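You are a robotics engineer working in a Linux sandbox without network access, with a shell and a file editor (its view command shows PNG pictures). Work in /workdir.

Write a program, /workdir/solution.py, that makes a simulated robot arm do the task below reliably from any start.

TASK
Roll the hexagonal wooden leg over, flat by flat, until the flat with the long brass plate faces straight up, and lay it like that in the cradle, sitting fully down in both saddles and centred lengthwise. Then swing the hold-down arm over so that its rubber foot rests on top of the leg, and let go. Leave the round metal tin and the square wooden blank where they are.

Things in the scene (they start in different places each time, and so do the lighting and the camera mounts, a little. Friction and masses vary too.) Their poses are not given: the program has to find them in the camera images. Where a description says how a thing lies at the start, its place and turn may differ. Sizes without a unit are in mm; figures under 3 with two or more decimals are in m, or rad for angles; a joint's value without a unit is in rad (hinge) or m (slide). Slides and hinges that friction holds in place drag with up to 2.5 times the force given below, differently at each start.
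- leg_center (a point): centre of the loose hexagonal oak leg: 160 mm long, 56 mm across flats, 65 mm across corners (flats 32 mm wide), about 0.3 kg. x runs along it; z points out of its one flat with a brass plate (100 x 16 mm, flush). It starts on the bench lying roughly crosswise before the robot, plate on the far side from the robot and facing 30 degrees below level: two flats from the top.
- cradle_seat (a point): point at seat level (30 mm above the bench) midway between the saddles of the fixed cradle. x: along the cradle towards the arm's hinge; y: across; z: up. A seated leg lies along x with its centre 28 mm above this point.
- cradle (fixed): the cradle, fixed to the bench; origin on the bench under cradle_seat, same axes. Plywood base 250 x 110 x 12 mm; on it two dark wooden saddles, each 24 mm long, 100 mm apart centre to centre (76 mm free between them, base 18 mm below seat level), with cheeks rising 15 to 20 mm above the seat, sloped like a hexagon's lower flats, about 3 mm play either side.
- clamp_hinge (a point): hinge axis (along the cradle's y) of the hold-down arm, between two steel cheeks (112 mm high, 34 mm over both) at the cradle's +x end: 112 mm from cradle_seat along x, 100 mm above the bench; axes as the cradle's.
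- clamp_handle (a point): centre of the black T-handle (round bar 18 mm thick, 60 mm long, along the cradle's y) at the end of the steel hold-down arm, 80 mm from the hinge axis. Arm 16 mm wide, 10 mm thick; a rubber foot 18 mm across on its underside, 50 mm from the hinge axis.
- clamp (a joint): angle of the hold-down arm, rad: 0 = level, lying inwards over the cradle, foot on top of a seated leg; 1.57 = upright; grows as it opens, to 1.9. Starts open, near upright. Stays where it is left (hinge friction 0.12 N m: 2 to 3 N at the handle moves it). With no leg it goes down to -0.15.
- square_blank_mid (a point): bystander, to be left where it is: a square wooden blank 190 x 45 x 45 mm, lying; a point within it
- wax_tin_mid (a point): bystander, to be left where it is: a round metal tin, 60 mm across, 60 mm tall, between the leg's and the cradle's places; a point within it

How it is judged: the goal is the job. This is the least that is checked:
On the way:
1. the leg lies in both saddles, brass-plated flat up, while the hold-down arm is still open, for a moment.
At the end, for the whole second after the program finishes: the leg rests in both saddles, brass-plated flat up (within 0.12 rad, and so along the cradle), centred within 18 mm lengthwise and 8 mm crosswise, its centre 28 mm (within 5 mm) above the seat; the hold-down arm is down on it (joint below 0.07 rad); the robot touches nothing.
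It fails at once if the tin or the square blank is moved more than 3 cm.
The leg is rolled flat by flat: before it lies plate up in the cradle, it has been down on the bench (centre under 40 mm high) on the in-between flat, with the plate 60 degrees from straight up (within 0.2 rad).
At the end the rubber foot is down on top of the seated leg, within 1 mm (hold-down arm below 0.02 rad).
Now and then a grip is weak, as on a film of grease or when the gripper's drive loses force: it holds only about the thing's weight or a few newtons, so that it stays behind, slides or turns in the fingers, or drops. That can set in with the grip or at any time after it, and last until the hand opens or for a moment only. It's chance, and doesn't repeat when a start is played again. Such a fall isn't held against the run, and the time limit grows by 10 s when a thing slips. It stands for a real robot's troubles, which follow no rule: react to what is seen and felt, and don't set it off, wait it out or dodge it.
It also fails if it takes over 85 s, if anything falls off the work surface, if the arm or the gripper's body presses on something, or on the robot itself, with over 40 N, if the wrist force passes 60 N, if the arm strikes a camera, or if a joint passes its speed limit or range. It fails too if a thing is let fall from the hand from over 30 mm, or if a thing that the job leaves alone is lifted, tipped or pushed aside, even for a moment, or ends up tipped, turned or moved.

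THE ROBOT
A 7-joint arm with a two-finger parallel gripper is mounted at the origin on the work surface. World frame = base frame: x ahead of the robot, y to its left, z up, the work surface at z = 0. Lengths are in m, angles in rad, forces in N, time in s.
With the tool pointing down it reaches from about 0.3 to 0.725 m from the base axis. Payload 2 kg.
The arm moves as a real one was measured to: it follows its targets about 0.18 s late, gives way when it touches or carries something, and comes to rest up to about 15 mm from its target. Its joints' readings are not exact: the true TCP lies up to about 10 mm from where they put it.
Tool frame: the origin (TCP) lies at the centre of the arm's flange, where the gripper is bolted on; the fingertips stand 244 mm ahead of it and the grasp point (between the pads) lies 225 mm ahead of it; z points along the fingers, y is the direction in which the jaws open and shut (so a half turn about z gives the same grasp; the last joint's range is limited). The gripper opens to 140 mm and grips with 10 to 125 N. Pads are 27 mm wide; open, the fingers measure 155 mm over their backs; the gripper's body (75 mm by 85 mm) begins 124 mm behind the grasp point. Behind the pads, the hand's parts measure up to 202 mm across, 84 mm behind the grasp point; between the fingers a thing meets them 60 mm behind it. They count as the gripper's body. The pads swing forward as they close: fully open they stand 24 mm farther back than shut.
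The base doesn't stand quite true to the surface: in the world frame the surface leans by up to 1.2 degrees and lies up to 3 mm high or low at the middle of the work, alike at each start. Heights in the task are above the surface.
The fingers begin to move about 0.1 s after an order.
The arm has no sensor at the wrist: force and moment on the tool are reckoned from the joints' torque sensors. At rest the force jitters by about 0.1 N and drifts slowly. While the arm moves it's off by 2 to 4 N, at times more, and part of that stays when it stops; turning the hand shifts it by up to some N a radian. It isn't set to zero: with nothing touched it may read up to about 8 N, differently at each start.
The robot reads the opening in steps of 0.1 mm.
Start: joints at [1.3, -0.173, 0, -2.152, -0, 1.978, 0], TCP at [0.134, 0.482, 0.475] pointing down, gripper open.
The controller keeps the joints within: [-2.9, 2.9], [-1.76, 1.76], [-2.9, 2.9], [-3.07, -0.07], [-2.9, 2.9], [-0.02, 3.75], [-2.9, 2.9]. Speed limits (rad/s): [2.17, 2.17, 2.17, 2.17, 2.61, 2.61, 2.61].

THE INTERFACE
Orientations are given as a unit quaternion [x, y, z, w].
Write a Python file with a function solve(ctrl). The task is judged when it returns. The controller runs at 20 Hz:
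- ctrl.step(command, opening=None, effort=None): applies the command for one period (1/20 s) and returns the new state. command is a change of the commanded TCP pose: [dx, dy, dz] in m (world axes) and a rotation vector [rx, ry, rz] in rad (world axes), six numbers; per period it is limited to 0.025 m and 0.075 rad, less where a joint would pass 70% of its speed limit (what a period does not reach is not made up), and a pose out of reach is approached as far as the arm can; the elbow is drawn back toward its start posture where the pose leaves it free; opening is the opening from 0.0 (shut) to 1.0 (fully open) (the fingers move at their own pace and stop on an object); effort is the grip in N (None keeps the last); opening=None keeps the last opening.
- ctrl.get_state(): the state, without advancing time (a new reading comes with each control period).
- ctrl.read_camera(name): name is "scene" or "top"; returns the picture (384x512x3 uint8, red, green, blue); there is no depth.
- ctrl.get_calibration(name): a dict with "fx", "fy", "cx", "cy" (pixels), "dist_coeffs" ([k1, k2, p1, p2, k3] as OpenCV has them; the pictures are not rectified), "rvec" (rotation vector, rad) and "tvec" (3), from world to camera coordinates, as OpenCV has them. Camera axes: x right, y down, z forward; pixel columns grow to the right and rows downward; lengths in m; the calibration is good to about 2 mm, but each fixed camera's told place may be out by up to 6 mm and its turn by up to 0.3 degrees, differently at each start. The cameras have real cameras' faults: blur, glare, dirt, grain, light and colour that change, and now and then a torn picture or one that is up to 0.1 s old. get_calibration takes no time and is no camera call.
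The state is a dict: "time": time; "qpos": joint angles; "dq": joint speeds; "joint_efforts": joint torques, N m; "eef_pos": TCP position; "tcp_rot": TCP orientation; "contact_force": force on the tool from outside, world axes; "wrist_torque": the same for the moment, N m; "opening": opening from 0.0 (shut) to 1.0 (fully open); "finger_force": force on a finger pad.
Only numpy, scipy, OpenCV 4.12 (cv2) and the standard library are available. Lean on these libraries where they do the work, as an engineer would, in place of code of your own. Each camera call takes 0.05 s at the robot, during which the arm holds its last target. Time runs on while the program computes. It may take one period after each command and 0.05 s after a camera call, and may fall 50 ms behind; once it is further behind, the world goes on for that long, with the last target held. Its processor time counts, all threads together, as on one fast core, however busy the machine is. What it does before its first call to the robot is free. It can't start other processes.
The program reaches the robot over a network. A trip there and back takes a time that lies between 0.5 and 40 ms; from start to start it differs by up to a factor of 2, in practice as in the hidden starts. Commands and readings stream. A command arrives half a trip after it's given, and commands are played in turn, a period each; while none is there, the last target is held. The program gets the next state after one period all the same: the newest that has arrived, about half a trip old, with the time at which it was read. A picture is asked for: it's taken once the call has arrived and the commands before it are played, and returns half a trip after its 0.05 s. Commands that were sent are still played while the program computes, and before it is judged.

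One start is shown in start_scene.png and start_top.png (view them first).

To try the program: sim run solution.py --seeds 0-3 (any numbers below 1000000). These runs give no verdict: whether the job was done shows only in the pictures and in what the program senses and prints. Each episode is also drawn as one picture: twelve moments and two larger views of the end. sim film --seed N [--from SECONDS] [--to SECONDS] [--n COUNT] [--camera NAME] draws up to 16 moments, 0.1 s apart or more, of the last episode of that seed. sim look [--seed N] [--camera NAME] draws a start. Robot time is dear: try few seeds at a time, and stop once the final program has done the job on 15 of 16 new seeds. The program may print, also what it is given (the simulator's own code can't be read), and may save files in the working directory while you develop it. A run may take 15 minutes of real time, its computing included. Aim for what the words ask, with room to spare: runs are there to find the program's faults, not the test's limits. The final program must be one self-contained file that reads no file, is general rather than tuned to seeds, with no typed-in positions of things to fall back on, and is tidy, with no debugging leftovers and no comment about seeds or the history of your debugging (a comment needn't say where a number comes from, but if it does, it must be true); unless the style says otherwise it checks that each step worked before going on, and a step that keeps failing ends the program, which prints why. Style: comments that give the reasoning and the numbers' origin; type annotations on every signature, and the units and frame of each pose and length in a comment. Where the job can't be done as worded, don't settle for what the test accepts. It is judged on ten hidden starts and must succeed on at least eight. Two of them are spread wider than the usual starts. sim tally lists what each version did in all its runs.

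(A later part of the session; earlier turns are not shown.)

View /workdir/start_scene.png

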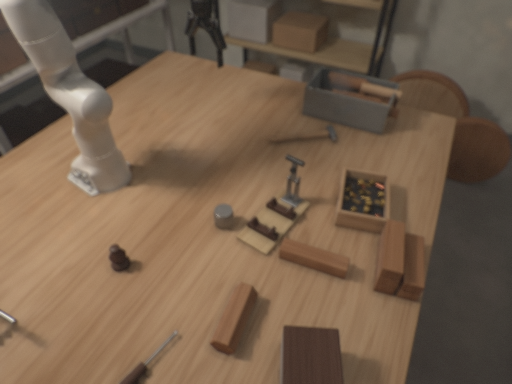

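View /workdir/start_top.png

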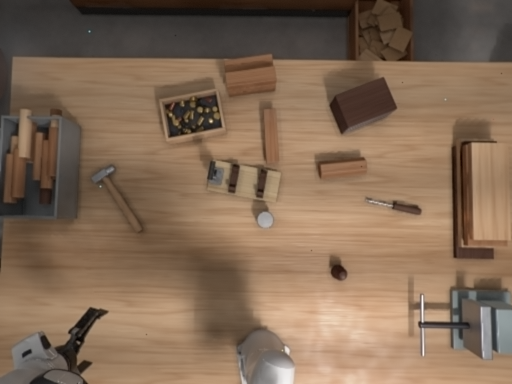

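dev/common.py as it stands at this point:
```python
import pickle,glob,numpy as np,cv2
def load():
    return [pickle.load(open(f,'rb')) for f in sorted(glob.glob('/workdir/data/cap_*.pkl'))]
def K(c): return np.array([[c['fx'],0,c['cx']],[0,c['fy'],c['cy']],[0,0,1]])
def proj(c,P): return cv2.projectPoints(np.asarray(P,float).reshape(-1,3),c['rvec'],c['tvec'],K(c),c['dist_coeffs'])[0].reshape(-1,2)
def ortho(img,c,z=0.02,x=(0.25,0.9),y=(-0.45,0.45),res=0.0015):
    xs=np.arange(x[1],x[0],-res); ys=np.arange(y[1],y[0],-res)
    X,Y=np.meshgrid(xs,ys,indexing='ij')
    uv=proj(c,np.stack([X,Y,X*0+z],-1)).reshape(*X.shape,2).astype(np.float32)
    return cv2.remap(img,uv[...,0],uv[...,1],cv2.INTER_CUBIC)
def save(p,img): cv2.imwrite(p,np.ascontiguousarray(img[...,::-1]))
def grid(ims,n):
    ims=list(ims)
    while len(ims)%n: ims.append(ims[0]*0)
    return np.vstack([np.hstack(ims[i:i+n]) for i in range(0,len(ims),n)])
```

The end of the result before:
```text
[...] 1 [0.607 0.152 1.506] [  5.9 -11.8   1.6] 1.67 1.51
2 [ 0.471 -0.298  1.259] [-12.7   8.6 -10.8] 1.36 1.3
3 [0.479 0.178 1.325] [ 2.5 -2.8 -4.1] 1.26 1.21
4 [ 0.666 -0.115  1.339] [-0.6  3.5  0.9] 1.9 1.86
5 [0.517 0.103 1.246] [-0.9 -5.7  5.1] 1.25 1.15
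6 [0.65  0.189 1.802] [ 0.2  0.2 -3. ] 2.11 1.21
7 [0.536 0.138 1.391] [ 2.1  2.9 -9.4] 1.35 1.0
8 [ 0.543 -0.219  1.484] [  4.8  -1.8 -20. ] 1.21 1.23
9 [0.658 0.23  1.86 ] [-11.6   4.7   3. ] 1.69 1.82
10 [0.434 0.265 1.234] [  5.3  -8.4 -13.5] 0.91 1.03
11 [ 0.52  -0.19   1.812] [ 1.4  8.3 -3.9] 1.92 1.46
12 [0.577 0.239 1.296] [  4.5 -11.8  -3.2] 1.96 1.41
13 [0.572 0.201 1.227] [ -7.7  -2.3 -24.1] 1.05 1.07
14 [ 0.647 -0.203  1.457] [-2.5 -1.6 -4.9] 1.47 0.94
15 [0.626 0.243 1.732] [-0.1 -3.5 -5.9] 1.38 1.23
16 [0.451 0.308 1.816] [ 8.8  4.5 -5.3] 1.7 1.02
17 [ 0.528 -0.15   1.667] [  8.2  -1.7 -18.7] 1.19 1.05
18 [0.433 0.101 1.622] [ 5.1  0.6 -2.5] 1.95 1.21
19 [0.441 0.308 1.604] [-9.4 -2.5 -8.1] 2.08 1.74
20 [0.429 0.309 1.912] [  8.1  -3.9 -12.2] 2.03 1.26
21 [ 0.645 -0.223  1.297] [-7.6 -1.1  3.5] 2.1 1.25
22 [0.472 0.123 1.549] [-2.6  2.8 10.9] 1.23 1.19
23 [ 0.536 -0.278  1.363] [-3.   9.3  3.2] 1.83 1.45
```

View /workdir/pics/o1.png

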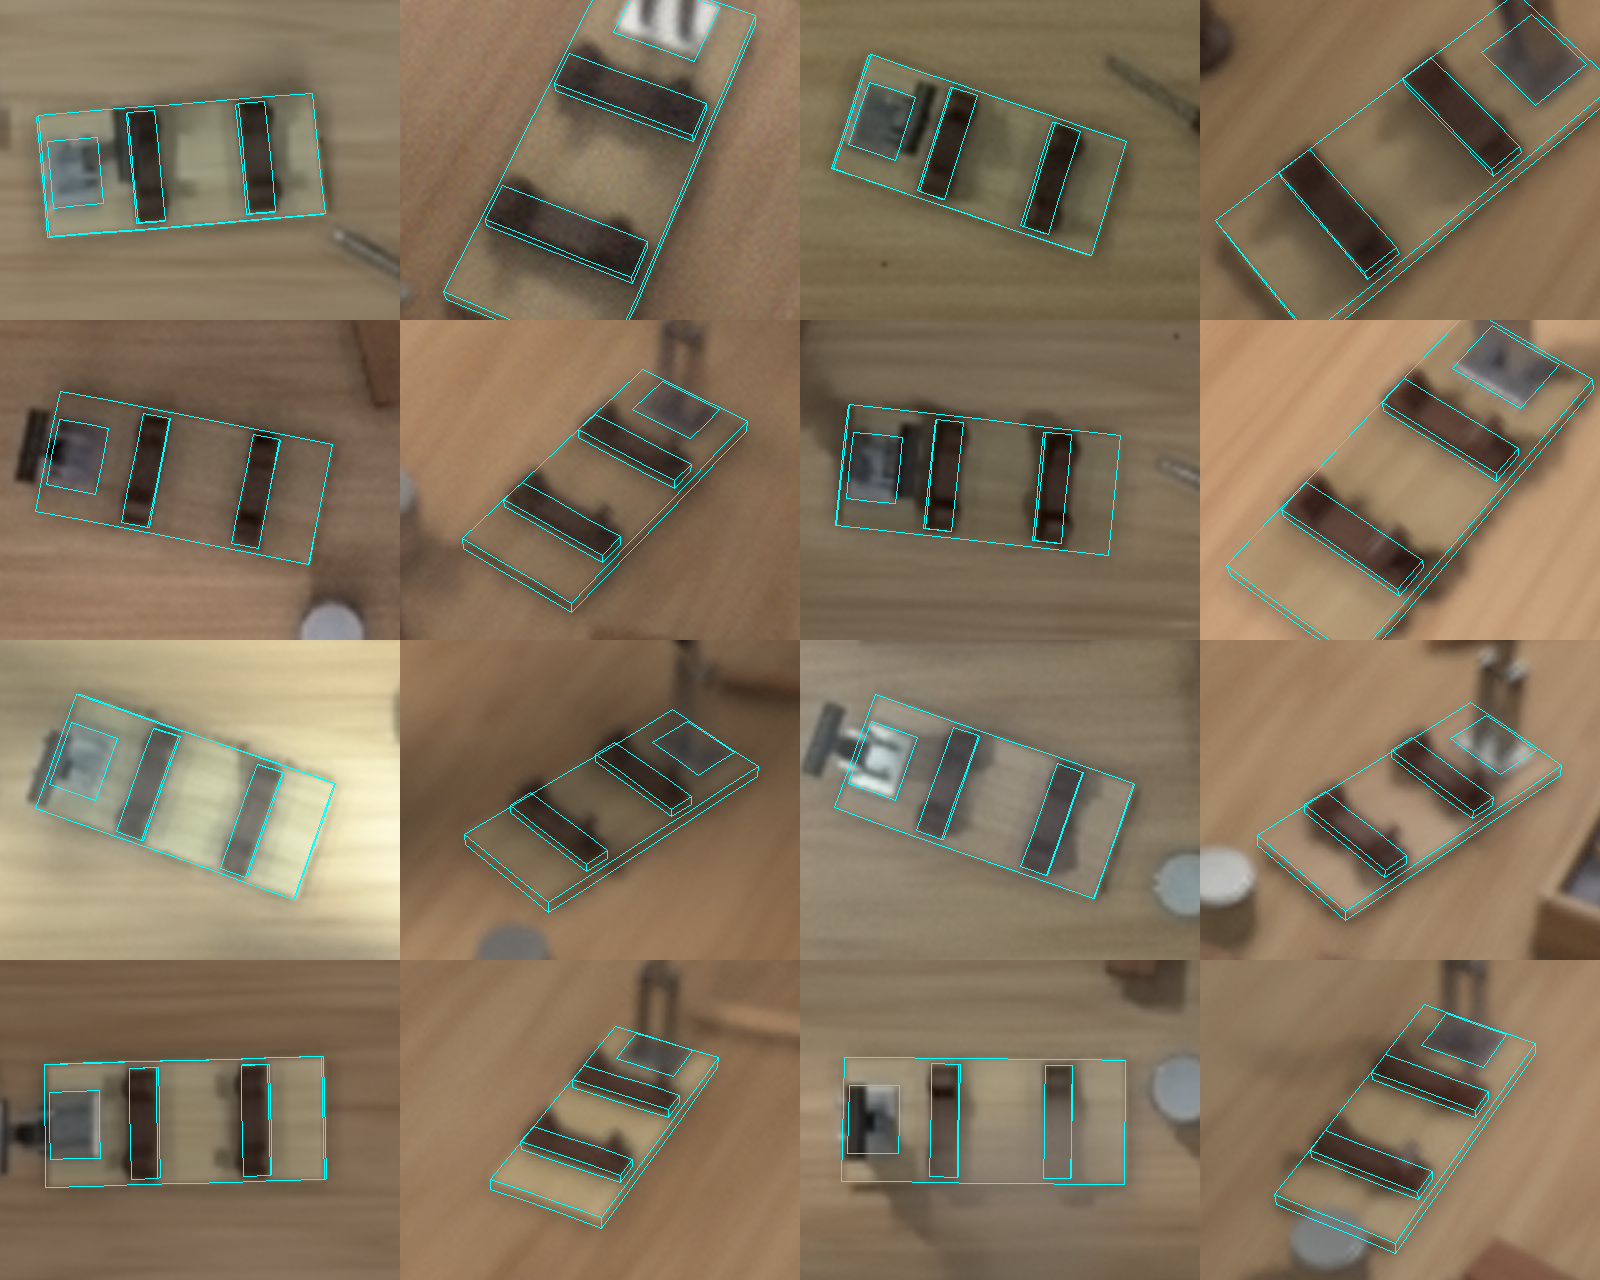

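```bash
cd /workdir; cat > dev/exp1.py <<'E'
import numpy as np, pickle, time
from scipy.spatial.transform import Rotation as Rot
def pose(p,yaw,tilt):
    R=Rot.from_euler('ZX',[yaw,np.pi+tilt]); return np.array(p)-R.apply([0,0,.225]),R
def solve(ctrl):
    s=ctrl.get_state(); log=[]; pics=[]
    C=[s['eef_pos'].copy(),Rot.from_quat(s['tcp_rot'])]
    cur=np.r_[C[0]+C[1].apply([0,0,.225]),1.3,0]
    def step(v,tag,**k):
        p,R=pose(v[:3],v[3],v[4])
        s=ctrl.step(np.r_[p-C[0],(R*C[1].inv()).as_rotvec()],**k); C[0],C[1]=p,R
        log.append((tag,v.copy(),s)); return s
    def move(g,T,tag,hold=1.0,**k):
        nonlocal cur
        g=np.array(g,float);n=int(T*20)
        for i in range(1,n+1):
            u=i/n;u=u**3*(10-15*u+6*u*u); step(cur+(g-cur)*u,tag,**k)
        cur=g
        for i in range(int(hold*20)): s=step(cur,tag+'_h',**k)
    def snap(): pics.append((ctrl.get_state(),{n:[ctrl.read_camera(n) for _ in range(3)] for n in('top','scene')}))
    def touch(tag):
        f0=ctrl.get_state()['contact_force'][2]
        for i in range(200):
            cur[2]-=.001; s=step(cur,tag)
            if s['contact_force'][2]-f0>18: break
        for i in range(10): step(cur,tag+'_h')
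    h=np.pi/2
    move([.42,.15,.15,h,0],2.5,'a',opening=.7)
    move([.42,.15,.06,h,0],1,'b');snap()
    move([.42,.15,.06,h,0],.2,'close',hold=1.5,opening=0)
    touch('t1');snap()
    move([.42,.15,.08,h,0],1,'up',opening=.5)
    move([.42,.15,.08,h,.524],1.5,'far');snap()
    touch('t2');snap()
    move([.42,.15,.08,h,.524],1,'up')
    move([.42,.15,.08,h,-.524],2,'near');snap()
    touch('t3');snap()
    move([.42,.15,.15,h,-.524],1,'up')
    move([.62,-.22,.25,h,-.524],2,'cr');snap()
    pickle.dump((log,pics,{n:ctrl.get_calibration(n) for n in('top','scene')}),open('data/exp1.pkl','wb'))
E
sim run dev/exp1.py --seeds 21
cat > dev/a1.py <<'E'
from common import *
from scipy.spatial.transform import Rotation as Rot
np.set_printoptions(precision=1,suppress=True,linewidth=200)
log,pics,cal=pickle.load(open('/workdir/data/exp1.pkl','rb'))
for i,(tag,v,s) in enumerate(log):
    R=Rot.from_quat(s['tcp_rot']);g=s['eef_pos']+R.apply([0,0,.225]);Rr=Rot.from_euler('ZX',[v[3],np.pi+v[4]])
    last=i+1==len(log) or log[i+1][0]!=tag
    if last or i%5==0 or (tag[0]=='t' and i%2==0 and v[2]<.035): print(f"{s['time']:.2f} {tag:8}",v[:3]*1000,(g-v[:3])*1000,(R*Rr.inv()).as_rotvec()*1000,s['contact_force'],round(s['opening'],3),round(s['finger_force'],1),s['qpos'] if last else '')
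save('/workdir/pics/o1.png',grid([np.median(p[1][n],0).astype(np.uint8) for p in pics for n in('top','scene')],4))
E
cd dev; python3 a1.py
```

View /workdir/pics/o1.png

```text
seed 21: ran (36.82 s)
  peaks (forces smoothed over 0.04 s; joint_speed as a share of its limit): {'wrist_N': 38.63, 'joint_speed': 0.69}
seed 21 drawn, picture: /workdir/pics/film_25_21.png
1 run
0.05 a        [133.9 482.2 250.9] [-0.  0.  0.] [ 1.5 -0.4  0. ] [-3.1  1.  -0.4] 1.0 0.0 
0.30 a        [137.9 477.4 249.5] [-4.   4.7  1.4] [ 1.5 -0.4 -4.1] [-3.6  1.4 -1.1] 0.704 0.0 
0.55 a        [155.2 457.5 243.4] [-14.9  22.    6.4] [ -0.3   1.8 -30.3] [-2.2  1.8  0. ] 0.7 0.0 
0.80 a        [188.4 418.9 231.7] [-25.9  38.6   8.7] [-17.   11.9 -53.1] [-0.9  1.2  0.1] 0.7 0.0 
1.05 a        [234.7 365.1 215.3] [-30.6  49.3  13.1] [-22.7  12.9 -69.1] [-1.3  2.   0.3] 0.7 0.0 
1.30 a        [287.6 303.6 196.7] [-31.3  51.5  15.4] [-23.3  12.4 -78.8] [-2.9  1.3  0.2] 0.7 0.0 
1.55 a        [338.9 244.2 178.6] [-29.   46.   14.3] [-20.3  13.2 -80.1] [-0.7  3.3 -0. ] 0.7 0.0 
1.80 a        [380.6 195.7 163.9] [-25.5  35.4  13.2] [ -9.   12.8 -72.3] [-2.8  0.5 -1.5] 0.7 0.0 
2.05 a        [407.5 164.5 154.4] [-19.7  22.7  12.2] [  5.3   9.6 -58.3] [-2.1  2.4  0.2] 0.7 0.0 
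2.30 a        [418.7 151.5 150.5] [-12.3   8.2   4.3] [  0.6   5.  -38.7] [-0.9  1.2 -0.8] 0.7 0.0 
2.50 a        [420. 150. 150.] [-7.  -0.9  0. ] [ -5.    2.6 -27. ] [-1.7  1.3 -0.4] 0.7 0.0 [ 0.8 -0.3 -0.4 -2.5 -0.2  2.2 -1.1]
2.55 a_h      [420. 150. 150.] [-6.1 -2.3 -0.3] [ -6.5   1.9 -25. ] [-1.8  1.6 -0.4] 0.7 0.0 
2.80 a_h      [420. 150. 150.] [-4.8 -3.8  0.2] [-12.6  -2.  -18.6] [-3.1  1.8 -0.3] 0.7 0.0 
3.05 a_h      [420. 150. 150.] [-4.8 -3.6  0.6] [-13.6  -2.5 -17.5] [-2.7  1.3 -0.1] 0.7 0.0 
3.30 a_h      [420. 150. 150.] [-4.7 -3.8  0.5] [-14.3  -2.5 -17.6] [-2.1  0.9  0.4] 0.7 0.0 
3.50 a_h      [420. 150. 150.] [-4.7 -4.   0.6] [-14.7  -2.5 -17.7] [-2.4  1.2  0.1] 0.7 0.0 [ 0.7 -0.3 -0.3 -2.5 -0.1  2.2 -1.1]
3.55 b        [420.  150.  149.9] [-4.7 -4.   0.6] [-14.8  -2.4 -17.6] [-2.6  1.6  0.1] 0.7 0.0 
3.80 b        [420.  150.  135.3] [-4.  -3.8 14.3] [-14.8  -3.3 -17.7] [-3.1  1.7  1.1] 0.7 0.0 
4.05 b        [420.  150.   96.6] [ 1.1 -2.2 37. ] [-14.2  -5.8 -18. ] [-2.8  3.   1.4] 0.7 0.0 
4.30 b        [420.  150.   65.2] [ 1.7 -1.7 27.2] [-17.2  -1.6 -16.9] [-1.6  0.9  0.6] 0.7 0.0 
4.50 b        [420. 150.  60.] [ 1.2 -2.4  7. ] [-21.8   3.2 -16.3] [-1.2  2.3 -0.5] 0.7 0.0 [ 0.6 -0.1 -0.2 -2.5 -0.1  2.5 -1.2]
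4.55 b_h      [420. 150.  60.] [ 1.4 -2.5  3.7] [-22.7   3.9 -16.2] [-1.9  1.7 -0.4] 0.7 0.0 
4.80 b_h      [420. 150.  60.] [ 2.2 -2.6  0.8] [-22.6   3.2 -16.3] [-2.5  2.7 -0.6] 0.7 0.0 
5.05 b_h      [420. 150.  60.] [ 2.4 -2.7  0.8] [-22.3   2.9 -16.3] [-2.3  3.2 -0.6] 0.7 0.0 
5.30 b_h      [420. 150.  60.] [ 2.4 -2.6  0.9] [-22.1   2.8 -16.3] [-2.1  3.  -0.2] 0.7 0.0 
5.50 b_h      [420. 150.  60.] [ 2.4 -2.6  1. ] [-22.    2.8 -16.3] [-2.3  2.8 -0.5] 0.7 0.0 [ 0.5 -0.  -0.2 -2.5 -0.   2.5 -1.2]
5.91 close    [420. 150.  60.] [ 2.5 -2.7  1. ] [-22.    2.7 -16.3] [-2.4  2.9 -0.4] 0.7 0.0 
6.06 close    [420. 150.  60.] [ 2.5 -2.6  1. ] [-22.    2.7 -16.3] [-2.3  2.7 -0.6] 0.555 0.0 [ 0.5 -0.  -0.2 -2.5 -0.   2.5 -1.2]
6.16 close_h  [420. 150.  60.] [ 2.4 -2.5  1. ] [-21.9   2.7 -16.3] [-2.8  2.4 -0.3] 0.376 0.0 
6.41 close_h  [420. 150.  60.] [ 2.4 -2.5  1.1] [-21.8   2.7 -16.2] [-3.2  2.1 -0.6] 0.001 0.0 
6.66 close_h  [420. 150.  60.] [ 2.5 -2.5  1.1] [-21.7   2.7 -16.3] [-3.3  1.6 -0.7] 0.0 0.0 
6.91 close_h  [420. 150.  60.] [ 2.5 -2.5  1.1] [-21.6   2.6 -16.3] [-3.5  1.5 -0.4] 0.0 0.0 
7.16 close_h  [420. 150.  60.] [ 2.5 -2.5  1.1] [-21.5   2.6 -16.3] [-3.1  1.4 -0.2] 0.0 0.0 
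7.41 close_h  [420. 150.  60.] [ 2.5 -2.5  1.2] [-21.4   2.6 -16.3] [-2.7  1.3 -0.6] 0.0 0.0 
7.56 close_h  [420. 150.  60.] [ 2.5 -2.5  1.2] [-21.4   2.6 -16.3] [-2.8  1.1 -0.4] 0.0 0.0 [ 0.4 -0.  -0.1 -2.5 -0.   2.5 -1.2]
7.66 t1       [420. 150.  58.] [ 2.5 -2.4  3.2] [-21.4   2.6 -16.3] [-2.8  1.2 -0.3] 0.0 0.0 
7.91 t1       [420. 150.  53.] [ 3.  -2.1  7.7] [-20.2   0.9 -16.3] [-2.   2.2 -0.3] 0.0 0.0 
8.16 t1       [420. 150.  48.] [ 2.8 -2.1  8.2] [-19.9   0.8 -16.1] [-2.5  2.6 -0.4] 0.0 0.0 
8.41 t1       [420. 150.  43.] [ 2.8 -2.1  7.6] [-20.1   1.3 -16. ] [-2.9  0.6 -0.3] 0.0 0.0 
8.66 t1       [420. 150.  38.] [ 2.9 -2.1  7.6] [-20.    1.4 -15.9] [-1.3  1.5 -0.4] 0.0 0.0 
8.81 t1       [420. 150.  35.] [ 2.9 -2.   7.6] [-19.9   1.3 -15.8] [-2.1  0.6  0.7] 0.0 0.0 
8.91 t1       [420. 150.  33.] [ 2.9 -2.   7.6] [-19.8   1.4 -15.8] [-1.9  2.4 -0.3] 0.0 0.0 
9.01 t1       [420. 150.  31.] [ 2.9 -2.   7.6] [-19.8   1.4 -15.7] [-3.3  3.2 -0.4] 0.0 0.0 
9.11 t1       [420. 150.  29.] [ 2.9 -1.9  7.6] [-19.7   1.4 -15.7] [-2.3  2.2  0.2] 0.0 0.0 
9.16 t1       [420. 150.  28.] [ 2.9 -1.9  7.5] [-19.7   1.4 -15.7] [-0.9  2.2  0.2] 0.0 0.0 
9.21 t1       [420. 150.  27.] [ 2.9 -1.9  7.5] [-19.7   1.4 -15.6] [-1.   2.6 -0.1] 0.0 0.0 
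9.31 t1       [420. 150.  25.] [ 2.9 -1.9  7.5] [-19.6   1.4 -15.6] [-1.7  0.8 -0.1] 0.0 0.0 
9.41 t1       [420. 150.  23.] [ 2.9 -1.9  7.5] [-19.6   1.4 -15.5] [-2.1  1.4  0.9] 0.0 0.0 
9.51 t1       [420. 150.  21.] [ 3.  -1.9  7.5] [-19.5   1.4 -15.6] [-2.5  1.7  0.9] 0.0 0.0 
9.61 t1       [420. 150.  19.] [ 3.  -1.9  7.5] [-19.5   1.5 -15.5] [-2.4  1.   0.2] 0.0 0.0 
9.66 t1       [420. 150.  18.] [ 3.  -1.9  7.5] [-19.5   1.5 -15.5] [-2.   2.2  0.4] 0.0 0.0 
9.71 t1       [420. 150.  17.] [ 3.  -1.8  7.4] [-19.5   1.5 -15.4] [-2.3  2.8  0.2] 0.0 0.0 
9.81 t1       [420. 150.  15.] [ 3.  -1.8  7.4] [-19.4   1.5 -15.4] [-4.1  2.2 -1.5] 0.0 0.0 
9.91 t1       [420. 150.  13.] [ 3.1 -1.8  7.9] [-19.2   1.  -15.4] [-4.1  1.8  3.9] -0.0 1.4 
10.01 t1       [420. 150.  11.] [ 3.1 -1.8  9.9] [-19.    1.1 -15.5] [-3.2  1.9  5.9] -0.0 2.8 
10.11 t1       [420. 150.   9.] [ 3.1 -1.8 11.8] [-18.9   1.1 -15.6] [-3.6  2.   6.5] -0.0 3.2 
10.16 t1       [420. 150.   8.] [ 3.1 -1.8 12.9] [-18.8   1.  -15.6] [-4.   1.8  7.6] -0.0 3.8 
10.21 t1       [420. 150.   7.] [ 3.2 -1.8 13.8] [-18.8   1.  -15.5] [-4.1  1.7  8.7] -0.0 4.4 
10.31 t1       [420. 150.   5.] [ 3.1 -1.8 15.8] [-18.7   0.9 -15.5] [-4.5  1.4 10.2] -0.0 5.3 
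10.41 t1       [420. 150.   3.] [ 3.2 -1.8 17.8] [-18.6   0.8 -15.6] [-5.5  1.3 12.5] -0.0 6.3 
10.51 t1       [420. 150.   1.] [ 3.2 -1.8 19.8] [-18.5   0.7 -15.5] [-5.8  0.7 14. ] -0.0 7.3 
10.61 t1       [420. 150.  -1.] [ 3.2 -1.8 21.8] [-18.4   0.6 -15.6] [-6.4  0.6 16.1] -0.0 8.3 
10.66 t1       [420. 150.  -2.] [ 3.2 -1.8 22.7] [-18.3   0.6 -15.5] [-6.8  0.3 17.4] -0.0 8.8 
10.71 t1       [420. 150.  -3.] [ 3.2 -1.8 23.7] [-18.3   0.6 -15.5] [-6.9  0.3 18.2] -0.0 9.3 [ 0.4  0.1 -0.  -2.6 -0.   2.6 -1.2]
10.81 t1_h     [420. 150.  -3.] [ 3.2 -1.8 23.7] [-18.2   0.5 -15.5] [-7.4  0.2 20.1] -0.0 10.0 
10.91 t1_h     [420. 150.  -3.] [ 3.2 -1.8 23.7] [-18.2   0.5 -15.5] [-7.7  0.  20. ] -0.0 10.1 
11.01 t1_h     [420. 150.  -3.] [ 3.2 -1.8 23.7] [-18.1   0.5 -15.6] [-7.7  0.1 20.3] -0.0 10.1 
11.11 t1_h     [420. 150.  -3.] [ 3.2 -1.8 23.7] [-18.1   0.5 -15.5] [-7.8  0.1 20.5] -0.0 10.1 
11.16 t1_h     [420. 150.  -3.] [ 3.2 -1.8 23.7] [-18.1   0.5 -15.6] [-7.6 -0.  20.3] -0.0 10.1 
11.21 t1_h     [420. 150.  -3.] [ 3.2 -1.8 23.7] [-18.1   0.6 -15.6] [-7.7  0.1 20.5] -0.0 10.2 [ 0.4  0.1 -0.  -2.6 -0.   2.6 -1.2]
11.76 up       [420.  150.    1.8] [ 0.1 -1.2 19. ] [-18.5   7.2 -15.9] [-24.8  -0.5  44. ] 0.141 23.3 
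12.01 up       [420.  150.   30.8] [-12.2   0.6 -11.7] [-17.9  21.2 -13. ] [-0.4  3.2 -1.1] 0.5 0.0 
12.26 up       [420.  150.   66.5] [ -0.3   0.8 -35.1] [ -9.9   0.7 -19.3] [-1.6  1.3 -1.3] 0.5 0.0 
12.51 up       [420.  150.   79.9] [  3.9   2.  -15.6] [ -7.   -6.1 -20.4] [-0.9  1.3  0.5] 0.5 0.0 
12.56 up       [420. 150.  80.] [  3.9   2.1 -10.8] [ -6.3  -7.6 -20.5] [-1.  2. -0.] 0.5 0.0 [ 0.4 -0.1 -0.  -2.6 -0.   2.5 -1.2]
12.76 up_h     [420. 150.  80.] [ 3.2  1.8 -3.1] [ -5.4  -9.6 -20.7] [-2.7  2.   0.1] 0.5 0.0 
13.01 up_h     [420. 150.  80.] [ 2.8  1.7 -3.2] [ -5.9  -8.4 -20.6] [-3.2  2.5  0.1] 0.5 0.0 
13.26 up_h     [420. 150.  80.] [ 2.8  1.6 -3.2] [ -5.9  -8.3 -20.7] [-3.6  1.9 -0.2] 0.5 0.0 
13.51 up_h     [420. 150.  80.] [ 2.9  1.4 -3.2] [ -5.9  -8.3 -20.8] [-3.2  2.1 -0.4] 0.5 0.0 
13.56 up_h     [420. 150.  80.] [ 2.9  1.4 -3.2] [ -5.9  -8.3 -20.8] [-2.8  2.   0. ] 0.5 0.0 [ 0.4 -0.1 -0.  -2.6 -0.   2.5 -1.2]
13.76 far      [420. 150.  80.] [ 2.8  1.2 -3.3] [ -6.2 -17.9 -20.7] [-2.   1.9 -0.7] 0.5 0.0 
14.01 far      [420. 150.  80.] [-1.5 -1.8 -2.6] [-13.7 -72.7 -17. ] [-1.2  1.2 -0.3] 0.5 0.0 
14.26 far      [420. 150.  80.] [-6.8 -3.7  3. ] [ -19.  -131.3  -15.8] [-3.5  3.5 -0.5] 0.5 0.0 
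14.51 far      [420. 150.  80.] [-8.1 -5.2  5.1] [ -23.8 -145.   -14.6] [-1.2  3.2 -0.4] 0.5 0.0 
14.76 far      [420. 150.  80.] [-6.4 -5.9  2.8] [ -27.7 -106.1  -11.9] [-1.9  0.3 -0.9] 0.5 0.0 
15.01 far      [420. 150.  80.] [-3.  -6.1 -1.5] [-29.9 -46.2  -9.7] [-2.2  1.6 -1.9] 0.5 0.0 
15.06 far      [420. 150.  80.] [-2.2 -6.1 -2.1] [-30.1 -37.5  -9.3] [-2.6  1.7 -0.8] 0.5 0.0 [ 0.3  0.3 -0.  -2.   0.1  1.8 -1.3]
15.26 far_h    [420. 150.  80.] [ 0.  -6.  -2.8] [-31.  -23.5  -8.2] [-1.9  2.1 -0.9] 0.5 0.0 
15.51 far_h    [420. 150.  80.] [ 0.7 -5.2 -1.4] [-29.8 -22.5  -7.4] [-2.2  2.4 -0.2] 0.5 0.0 
15.76 far_h    [420. 150.  80.] [ 0.6 -4.9 -1.3] [-28.3 -22.   -7.4] [-2.3  1.7  0.4] 0.5 0.0 
16.01 far_h    [420. 150.  80.] [ 0.6 -4.6 -1.3] [-26.8 -21.6  -7.6] [-1.8  2.1  0.3] 0.5 0.0 
16.06 far_h    [420. 150.  80.] [ 0.5 -4.5 -1.3] [-26.6 -21.4  -7.7] [-1.7  2.1  0.5] 0.5 0.0 [ 0.3  0.3 -0.  -2.   0.1  1.8 -1.4]
16.61 t2       [420. 150.  76.] [ 0.4 -4.2  2.6] [-25.3 -20.8  -7.7] [-2.4  1.9  0.1] 0.5 0.0 
16.86 t2       [420. 150.  71.] [-1.1 -4.4  5. ] [-26.  -14.8  -7.7] [-3.   2.1  0.1] 0.5 0.0 
17.11 t2       [420. 150.  66.] [-3.3 -4.8  6.1] [-27.2  -6.2  -7.8] [-2.9  1.7  0.8] 0.5 0.0 
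17.36 t2       [420. 150.  61.] [-3.3 -4.6  6.6] [-27.1  -4.4  -8.3] [-2.9  1.6 -0.8] 0.5 0.0 
17.61 t2       [420. 150.  56.] [-2.9 -4.3  6.8] [-26.8  -4.   -8.8] [-2.6  2.7  0.1] 0.5 0.0 
17.86 t2       [420. 150.  51.] [-2.4 -4.   6.9] [-26.6  -3.8  -9.4] [-4.   2.1 -0.9] 0.5 0.0 
18.11 t2       [420. 150.  46.] [-2.  -3.7  7.1] [-26.3  -3.6 -10. ] [-2.7  1.3  0.6] 0.5 0.0 
18.36 t2       [420. 150.  41.] [-1.6 -3.4  7.2] [-26.2  -3.3 -10.7] [-3.5  0.7  0.3] 0.5 0.0 
18.61 t2       [420. 150.  36.] [-1.3 -3.2  7.3] [-26.   -3.1 -11.1] [-3.1  1.9  0.3] 0.5 0.0 
18.71 t2       [420. 150.  34.] [-1.2 -3.1  7.3] [-25.9  -3.1 -11.3] [-2.3  1.7  0.1] 0.5 0.0 
18.81 t2       [420. 150.  32.] [-1.1 -3.   7.4] [-25.7  -3.  -11.3] [-2.6  1.4  0.7] 0.5 0.0 
18.86 t2       [420. 150.  31.] [-1.  -3.   7.4] [-25.7  -3.  -11.4] [-3.3  1.6  0.6] 0.5 0.0 
18.91 t2       [420. 150.  30.] [-1.  -2.9  7.4] [-25.6  -2.9 -11.4] [-3.   1.2  0.6] 0.5 0.0 
19.01 t2       [420. 150.  28.] [-0.9 -2.9  7.4] [-25.5  -2.8 -11.5] [-3.   0.8 -0.3] 0.5 0.0 
19.11 t2       [420. 150.  26.] [-0.7 -2.8  7.7] [-25.3  -2.9 -11.7] [-1.8  1.5  7.1] 0.5 4.5 
19.21 t2       [420. 150.  24.] [-0.6 -2.8  9.8] [-25.  -3. -12.] [-3.5  1.4  4.1] 0.5 2.7 
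19.31 t2       [420. 150.  22.] [-0.6 -2.8 11.8] [-24.7  -2.9 -12.1] [-3.7  0.8  3.9] 0.5 2.4 
19.36 t2       [420. 150.  21.] [-0.6 -2.8 12.8] [-24.7  -2.9 -12.2] [-3.4  1.1  4.5] 0.5 2.5 
19.41 t2       [420. 150.  20.] [-0.6 -2.8 13.8] [-24.6  -2.8 -12.3] [-3.   1.1  5.4] 0.5 2.9 
19.51 t2       [420. 150.  18.] [-0.7 -2.9 15.7] [-24.4  -2.6 -12.4] [-2.5  1.2  6.5] 0.5 3.3 
19.61 t2       [420. 150.  16.] [-0.7 -2.8 17.7] [-24.2  -2.5 -12.6] [-2.4  0.8  7.2] 0.5 3.8 
19.71 t2       [420. 150.  14.] [-0.7 -2.9 19.7] [-24.   -2.3 -12.7] [-2.1  0.8  8.8] 0.5 4.3 
19.81 t2       [420. 150.  12.] [-0.7 -2.9 21.6] [-23.8  -2.3 -12.9] [-1.8  1.1 10. ] 0.5 4.8 
19.86 t2       [420. 150.  11.] [-0.7 -2.9 22.6] [-23.7  -2.3 -13. ] [-1.8  0.7 10.4] 0.5 5.1 
19.91 t2       [420. 150.  10.] [-0.7 -2.9 23.6] [-23.6  -2.3 -13.1] [-1.9  0.7 10.8] 0.5 5.4 
20.01 t2       [420. 150.   8.] [-0.7 -2.9 25.5] [-23.4  -2.2 -13.2] [-1.7  0.8 12. ] 0.5 6.0 
20.11 t2       [420. 150.   6.] [-0.6 -2.9 27.5] [-23.2  -2.2 -13.4] [-2.3  0.6 13.1] 0.5 6.6 
20.21 t2       [420. 150.   4.] [-0.6 -2.9 29.4] [-23.   -2.1 -13.6] [-2.3  0.5 14.5] 0.5 7.2 
20.31 t2       [420. 150.   2.] [-0.6 -2.9 31.4] [-22.8  -2.1 -13.8] [-2.5  0.1 15.5] 0.5 7.7 
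20.36 t2       [420. 150.   1.] [-0.6 -2.9 32.4] [-22.7  -2.1 -13.8] [-2.5  0.1 15.8] 0.5 8.0 
20.41 t2       [420. 150.  -0.] [-0.6 -2.9 33.3] [-22.6  -2.1 -13.9] [-2.7  0.1 16.3] 0.5 8.3 
20.51 t2       [420. 150.  -2.] [-0.6 -2.9 35.3] [-22.5  -2.  -14.1] [-2.6  0.  17.6] 0.5 8.9 
20.61 t2       [420. 150.  -4.] [-0.6 -2.9 37.3] [-22.3  -2.  -14.2] [-2.6 -0.1 18.7] 0.5 9.5 [ 0.2  0.4  0.  -2.   0.1  1.9 -1.4]
20.71 t2_h     [420. 150.  -4.] [-0.6 -2.9 37.2] [-22.1  -1.9 -14.3] [-2.6  0.  19.5] 0.5 9.9 
20.81 t2_h     [420. 150.  -4.] [-0.6 -2.9 37.2] [-22.   -1.9 -14.5] [-2.5 -0.1 19.4] 0.5 9.9 
20.86 t2_h     [420. 150.  -4.] [-0.6 -2.9 37.2] [-21.9  -1.8 -14.5] [-2.5 -0.2 19.5] 0.5 9.9 
20.91 t2_h     [420. 150.  -4.] [-0.5 -2.9 37.2] [-21.8  -1.8 -14.6] [-2.8 -0.1 19.7] 0.5 9.9 
21.01 t2_h     [420. 150.  -4.] [-0.6 -2.9 37.2] [-21.7  -1.7 -14.7] [-2.7  0.1 19.6] 0.5 9.9 
21.11 t2_h     [420. 150.  -4.] [-0.5 -2.9 37.2] [-21.6  -1.7 -14.7] [-2.6 -0.1 19.8] 0.5 9.9 [ 0.2  0.4  0.  -2.   0.1  1.9 -1.4]
21.71 up       [420.  150.    4.7] [-0.5 -2.9 28.5] [-21.2  -1.7 -15. ] [-2.7 -0.2 19.7] 0.5 9.8 
21.96 up       [420. 150.  38.] [-0.5 -2.8 -4.3] [-20.9  -1.6 -15. ] [-3.8 -0.1  7.1] 0.5 3.7 
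22.21 up       [420.  150.   71.3] [  1.2  -1.3 -30.4] [-18.4  -5.2 -12.4] [-3.   2.  -3.8] 0.5 0.0 
22.46 up       [420. 150.  80.] [  3.7  -0.1 -10.9] [-13.5 -11.8  -8.1] [0.  1.8 0.4] 0.5 0.0 [ 0.2  0.4  0.  -1.9  0.1  1.8 -1.4]
22.71 up_h     [420. 150.  80.] [ 3.9 -0.1 -2.6] [-11.9 -15.4  -7.4] [-3.9  2.4 -0.1] 0.5 0.0 
22.96 up_h     [420. 150.  80.] [ 3.7 -0.2 -2.5] [-12.1 -14.9  -7.5] [-4.   2.4  0.2] 0.5 0.0 
23.21 up_h     [420. 150.  80.] [ 3.7 -0.2 -2.5] [-12.1 -14.8  -7.4] [-3.4  2.4  0.1] 0.5 0.0 
23.46 up_h     [420. 150.  80.] [ 3.7 -0.2 -2.5] [-12.1 -14.8  -7.4] [-3.4  2.4  0.1] 0.5 0.0 [ 0.2  0.3  0.  -1.9  0.1  1.8 -1.4]
23.71 near     [420. 150.  80.] [ 3.7 -0.2 -2.5] [-12.    2.   -7.5] [-3.5  2.2  0. ] 0.5 0.0 
23.96 near     [420. 150.  80.] [ 7.1  1.1 -2.7] [-8.5 78.5 -8.2] [-3.8  2.3  0. ] 0.5 0.0 
24.21 near     [420. 150.  80.] [15.5  5.6 -4.2] [ 10.4 154.5  -7.7] [-2.7  2.6 -1. ] 0.5 0.0 
24.46 near     [420. 150.  80.] [20.4  7.5 -3.1] [ 14.4 199.4   3.9] [-3.1  1.3  0. ] 0.5 0.0 
24.71 near     [420. 150.  80.] [19.7  6.6 -2.7] [  1.3 198.    7.2] [-1.7  1.3 -0.9] 0.5 0.0 
24.96 near     [420. 150.  80.] [14.  7. -4.] [ -8.2 151.3  13.1] [-3.5  1.7  0.1] 0.5 0.0 
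25.21 near     [420. 150.  80.] [ 7.9 10.9 -3.1] [ 5.  82.5 20.4] [-0.6  1.1 -0.5] 0.5 0.0 
25.46 near     [420. 150.  80.] [ 3.3 10.  -4.3] [15.1 36.9 13.6] [-1.2  0.5 -0.5] 0.5 0.0 [-0.3 -0.3  0.6 -3.  -0.6  3.2 -0.6]
25.71 near_h   [420. 150.  80.] [ 2.4  5.6 -5.7] [ 9.5 28.   4.9] [-1.8  1.6 -0.6] 0.5 0.0 
25.96 near_h   [420. 150.  80.] [ 2.6  4.9 -6. ] [ 8.7 27.8  3.3] [-2.2  2.1 -0.3] 0.5 0.0 
26.21 near_h   [420. 150.  80.] [ 2.6  4.8 -6.1] [ 8.6 27.9  3.1] [-2.1  2.5 -0. ] 0.5 0.0 
26.46 near_h   [420. 150.  80.] [ 2.6  4.8 -6.1] [ 8.6 27.9  3.1] [-2.2  2.1 -0.3] 0.5 0.0 [-0.4 -0.3  0.7 -3.  -0.6  3.2 -0.6]
27.06 t3       [420. 150.  75.] [ 2.7  5.4 -2. ] [ 9.2 26.4  3.7] [-2.5  2.2  0.7] 0.5 0.0 
27.31 t3       [420. 150.  70.] [ 2.8  5.8 -0.4] [ 9.4 23.7  4.5] [-2.2  1.4  0.1] 0.5 0.0 
27.56 t3       [420. 150.  65.] [2.4 5.8 0. ] [ 9.1 22.8  6.3] [-2.9  1.7 -0.2] 0.5 0.0 
27.81 t3       [420. 150.  60.] [1.8 6.2 0.2] [ 9.2 23.3  9.7] [-1.6  1.9  0.1] 0.5 0.0 
28.06 t3       [420. 150.  55.] [ 0.7  6.8 -0.1] [ 9.9 25.3 14.1] [-1.8  1.5  0.3] 0.5 0.0 
28.31 t3       [420. 150.  50.] [-0.4  7.6 -0.4] [12.6 28.2 16.8] [-0.7  2.   0.5] 0.5 0.0 
28.56 t3       [420. 150.  45.] [-1.   8.5 -0.1] [16.5 29.3 14.4] [-1.8  1.4  0.7] 0.5 0.0 
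28.81 t3       [420. 150.  40.] [-1.3  8.9  0.5] [18.5 29.  12.2] [-1.5  2.  -0.6] 0.5 0.0 
29.06 t3       [420. 150.  35.] [-1.6  9.   1.1] [19.8 28.6 10.6] [-0.7  0.9 -0.1] 0.5 0.0 
29.11 t3       [420. 150.  34.] [-1.7  8.9  1.2] [20.  28.5 10.3] [-1.2  0.8  0.2] 0.5 0.0 
29.21 t3       [420. 150.  32.] [-1.8  8.9  1.4] [20.2 28.4 10. ] [-2.   0.7  1. ] 0.5 0.0 
29.31 t3       [420. 150.  30.] [-1.9  9.   2.3] [22.2 25.9 11. ] [-18.4  -3.4  32.4] 0.5 15.8 [-1.  -0.3  1.4 -3.  -0.6  3.4 -0.5]
29.41 t3_h     [420. 150.  30.] [-2.3  9.   2.4] [27.2 19.1 14.6] [-17.9  -3.3  32.1] 0.5 15.9 
29.51 t3_h     [420. 150.  30.] [-2.6  9.   2.6] [30.1 13.9 17.3] [-16.9  -2.5  31.2] 0.5 15.2 
29.56 t3_h     [420. 150.  30.] [-2.6  9.   2.6] [30.6 12.5 18.1] [-17.9  -2.7  31.7] 0.5 15.4 
29.61 t3_h     [420. 150.  30.] [-2.7  9.   2.6] [30.8 11.7 18.6] [-17.6  -2.4  31.8] 0.5 15.5 
29.71 t3_h     [420. 150.  30.] [-2.7  9.   2.6] [31.1 11.  19. ] [-17.6  -2.5  31.4] 0.5 15.6 
29.81 t3_h     [420. 150.  30.] [-2.7  9.   2.6] [31.4 10.9 18.9] [-17.7  -2.4  31.5] 0.5 15.6 [-1.  -0.4  1.4 -3.  -0.5  3.5 -0.5]
30.42 up       [420.  150.   42.4] [-2.6  8.9 -9.5] [31.8 10.3 18.6] [-13.9   0.3  19.5] 0.5 10.0 
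30.67 up       [420. 150.  90.] [  3.8  -2.2 -42. ] [ 6.4 -0.7 -5.3] [-1.1  0.2 -0.8] 0.5 0.0 
30.92 up       [420.  150.  137.6] [  7.9  -4.7 -62.8] [ -4.4 -13.   -7.9] [-0.4  1.3 -0.3] 0.5 0.0 
31.17 up       [420. 150. 150.] [  4.1  -1.6 -57.3] [  8.1   0.8 -20.1] [ 0.2  1.6 -0.6] 0.5 0.0 [-0.2 -0.4  0.5 -3.  -0.6  3.2 -0.6]
31.42 up_h     [420. 150. 150.] [  2.    2.3 -51.1] [ 12.1   3.5 -14.9] [-1.7  2.5 -0.8] 0.5 0.0 
31.67 up_h     [420. 150. 150.] [  1.9   2.4 -50.7] [ 13.6   4.3 -14.6] [-2.5  0.9 -1.4] 0.5 0.0 
31.92 up_h     [420. 150. 150.] [  1.9   2.4 -50.6] [ 13.8   4.3 -14.5] [-2.7  0.9 -0.7] 0.5 0.0 
32.17 up_h     [420. 150. 150.] [  1.9   2.5 -50.6] [ 13.8   4.3 -14.5] [-2.5  0.8 -0.7] 0.5 0.0 [-0.1 -0.4  0.4 -3.  -0.6  3.1 -0.6]
32.42 cr       [423.2 144.1 151.6] [ -1.1   7.9 -52.1] [ 13.7   4.3 -14.5] [-1.9  2.2  0.5] 0.5 0.0 
32.67 cr       [440.7 111.7 160.4] [-12.2  27.4 -57.2] [ 12.3   2.4 -17.6] [-2.9  4.9  0.1] 0.5 0.0 
32.92 cr       [475.   48.2 177.5] [-24.7  46.7 -59.9] [  7.3  -8.7 -24.9] [-2.6  2.4  0.6] 0.5 0.0 
33.17 cr       [520. -35. 200.] [-33.4  58.2 -55.1] [  4.7 -25.8 -35.6] [-0.5  2.2  0.9] 0.5 0.0 
33.42 cr       [ 565.  -118.2  222.5] [-38.2  60.1 -54.2] [ 15.3 -24.8 -42. ] [-2.1  2.7  1.7] 0.5 0.0 
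33.67 cr       [ 599.3 -181.7  239.6] [-35.   46.1 -55.5] [ 28.2 -15.7 -42.1] [-0.7  2.1 -0.4] 0.5 0.0 
33.92 cr       [ 616.8 -214.1  248.4] [-23.9  24.8 -54.1] [ 36.1  -9.7 -37. ] [-0.6  0.5  1.4] 0.5 0.0 
34.17 cr       [ 620. -220.  250.] [ -6.9   9.  -46.3] [ 18.7 -11.6 -25. ] [-0.8  1.8  1.6] 0.5 0.0 [ 0.7 -0.  -1.1 -2.3  0.4  2.8 -2.3]
34.42 cr_h     [ 620. -220.  250.] [ -1.1   5.6 -46.4] [ -0.5  -4.1 -18.6] [-1.1  2.2 -1.1] 0.5 0.0 
34.67 cr_h     [ 620. -220.  250.] [ -1.8   4.3 -47. ] [ -2.7  -2.2 -18.3] [-0.8  2.2  0.9] 0.5 0.0 
34.92 cr_h     [ 620. -220.  250.] [ -2.    3.9 -46.9] [ -2.9  -2.1 -18.5] [-1.3  2.4  0.9] 0.5 0.0 
35.17 cr_h     [ 620. -220.  250.] [ -1.9   4.  -46.8] [ -3.2  -2.1 -18.3] [-1.1  1.8  0.8] 0.5 0.0 [ 0.4 -0.  -0.8 -2.3  0.5  2.8 -2.3]
```

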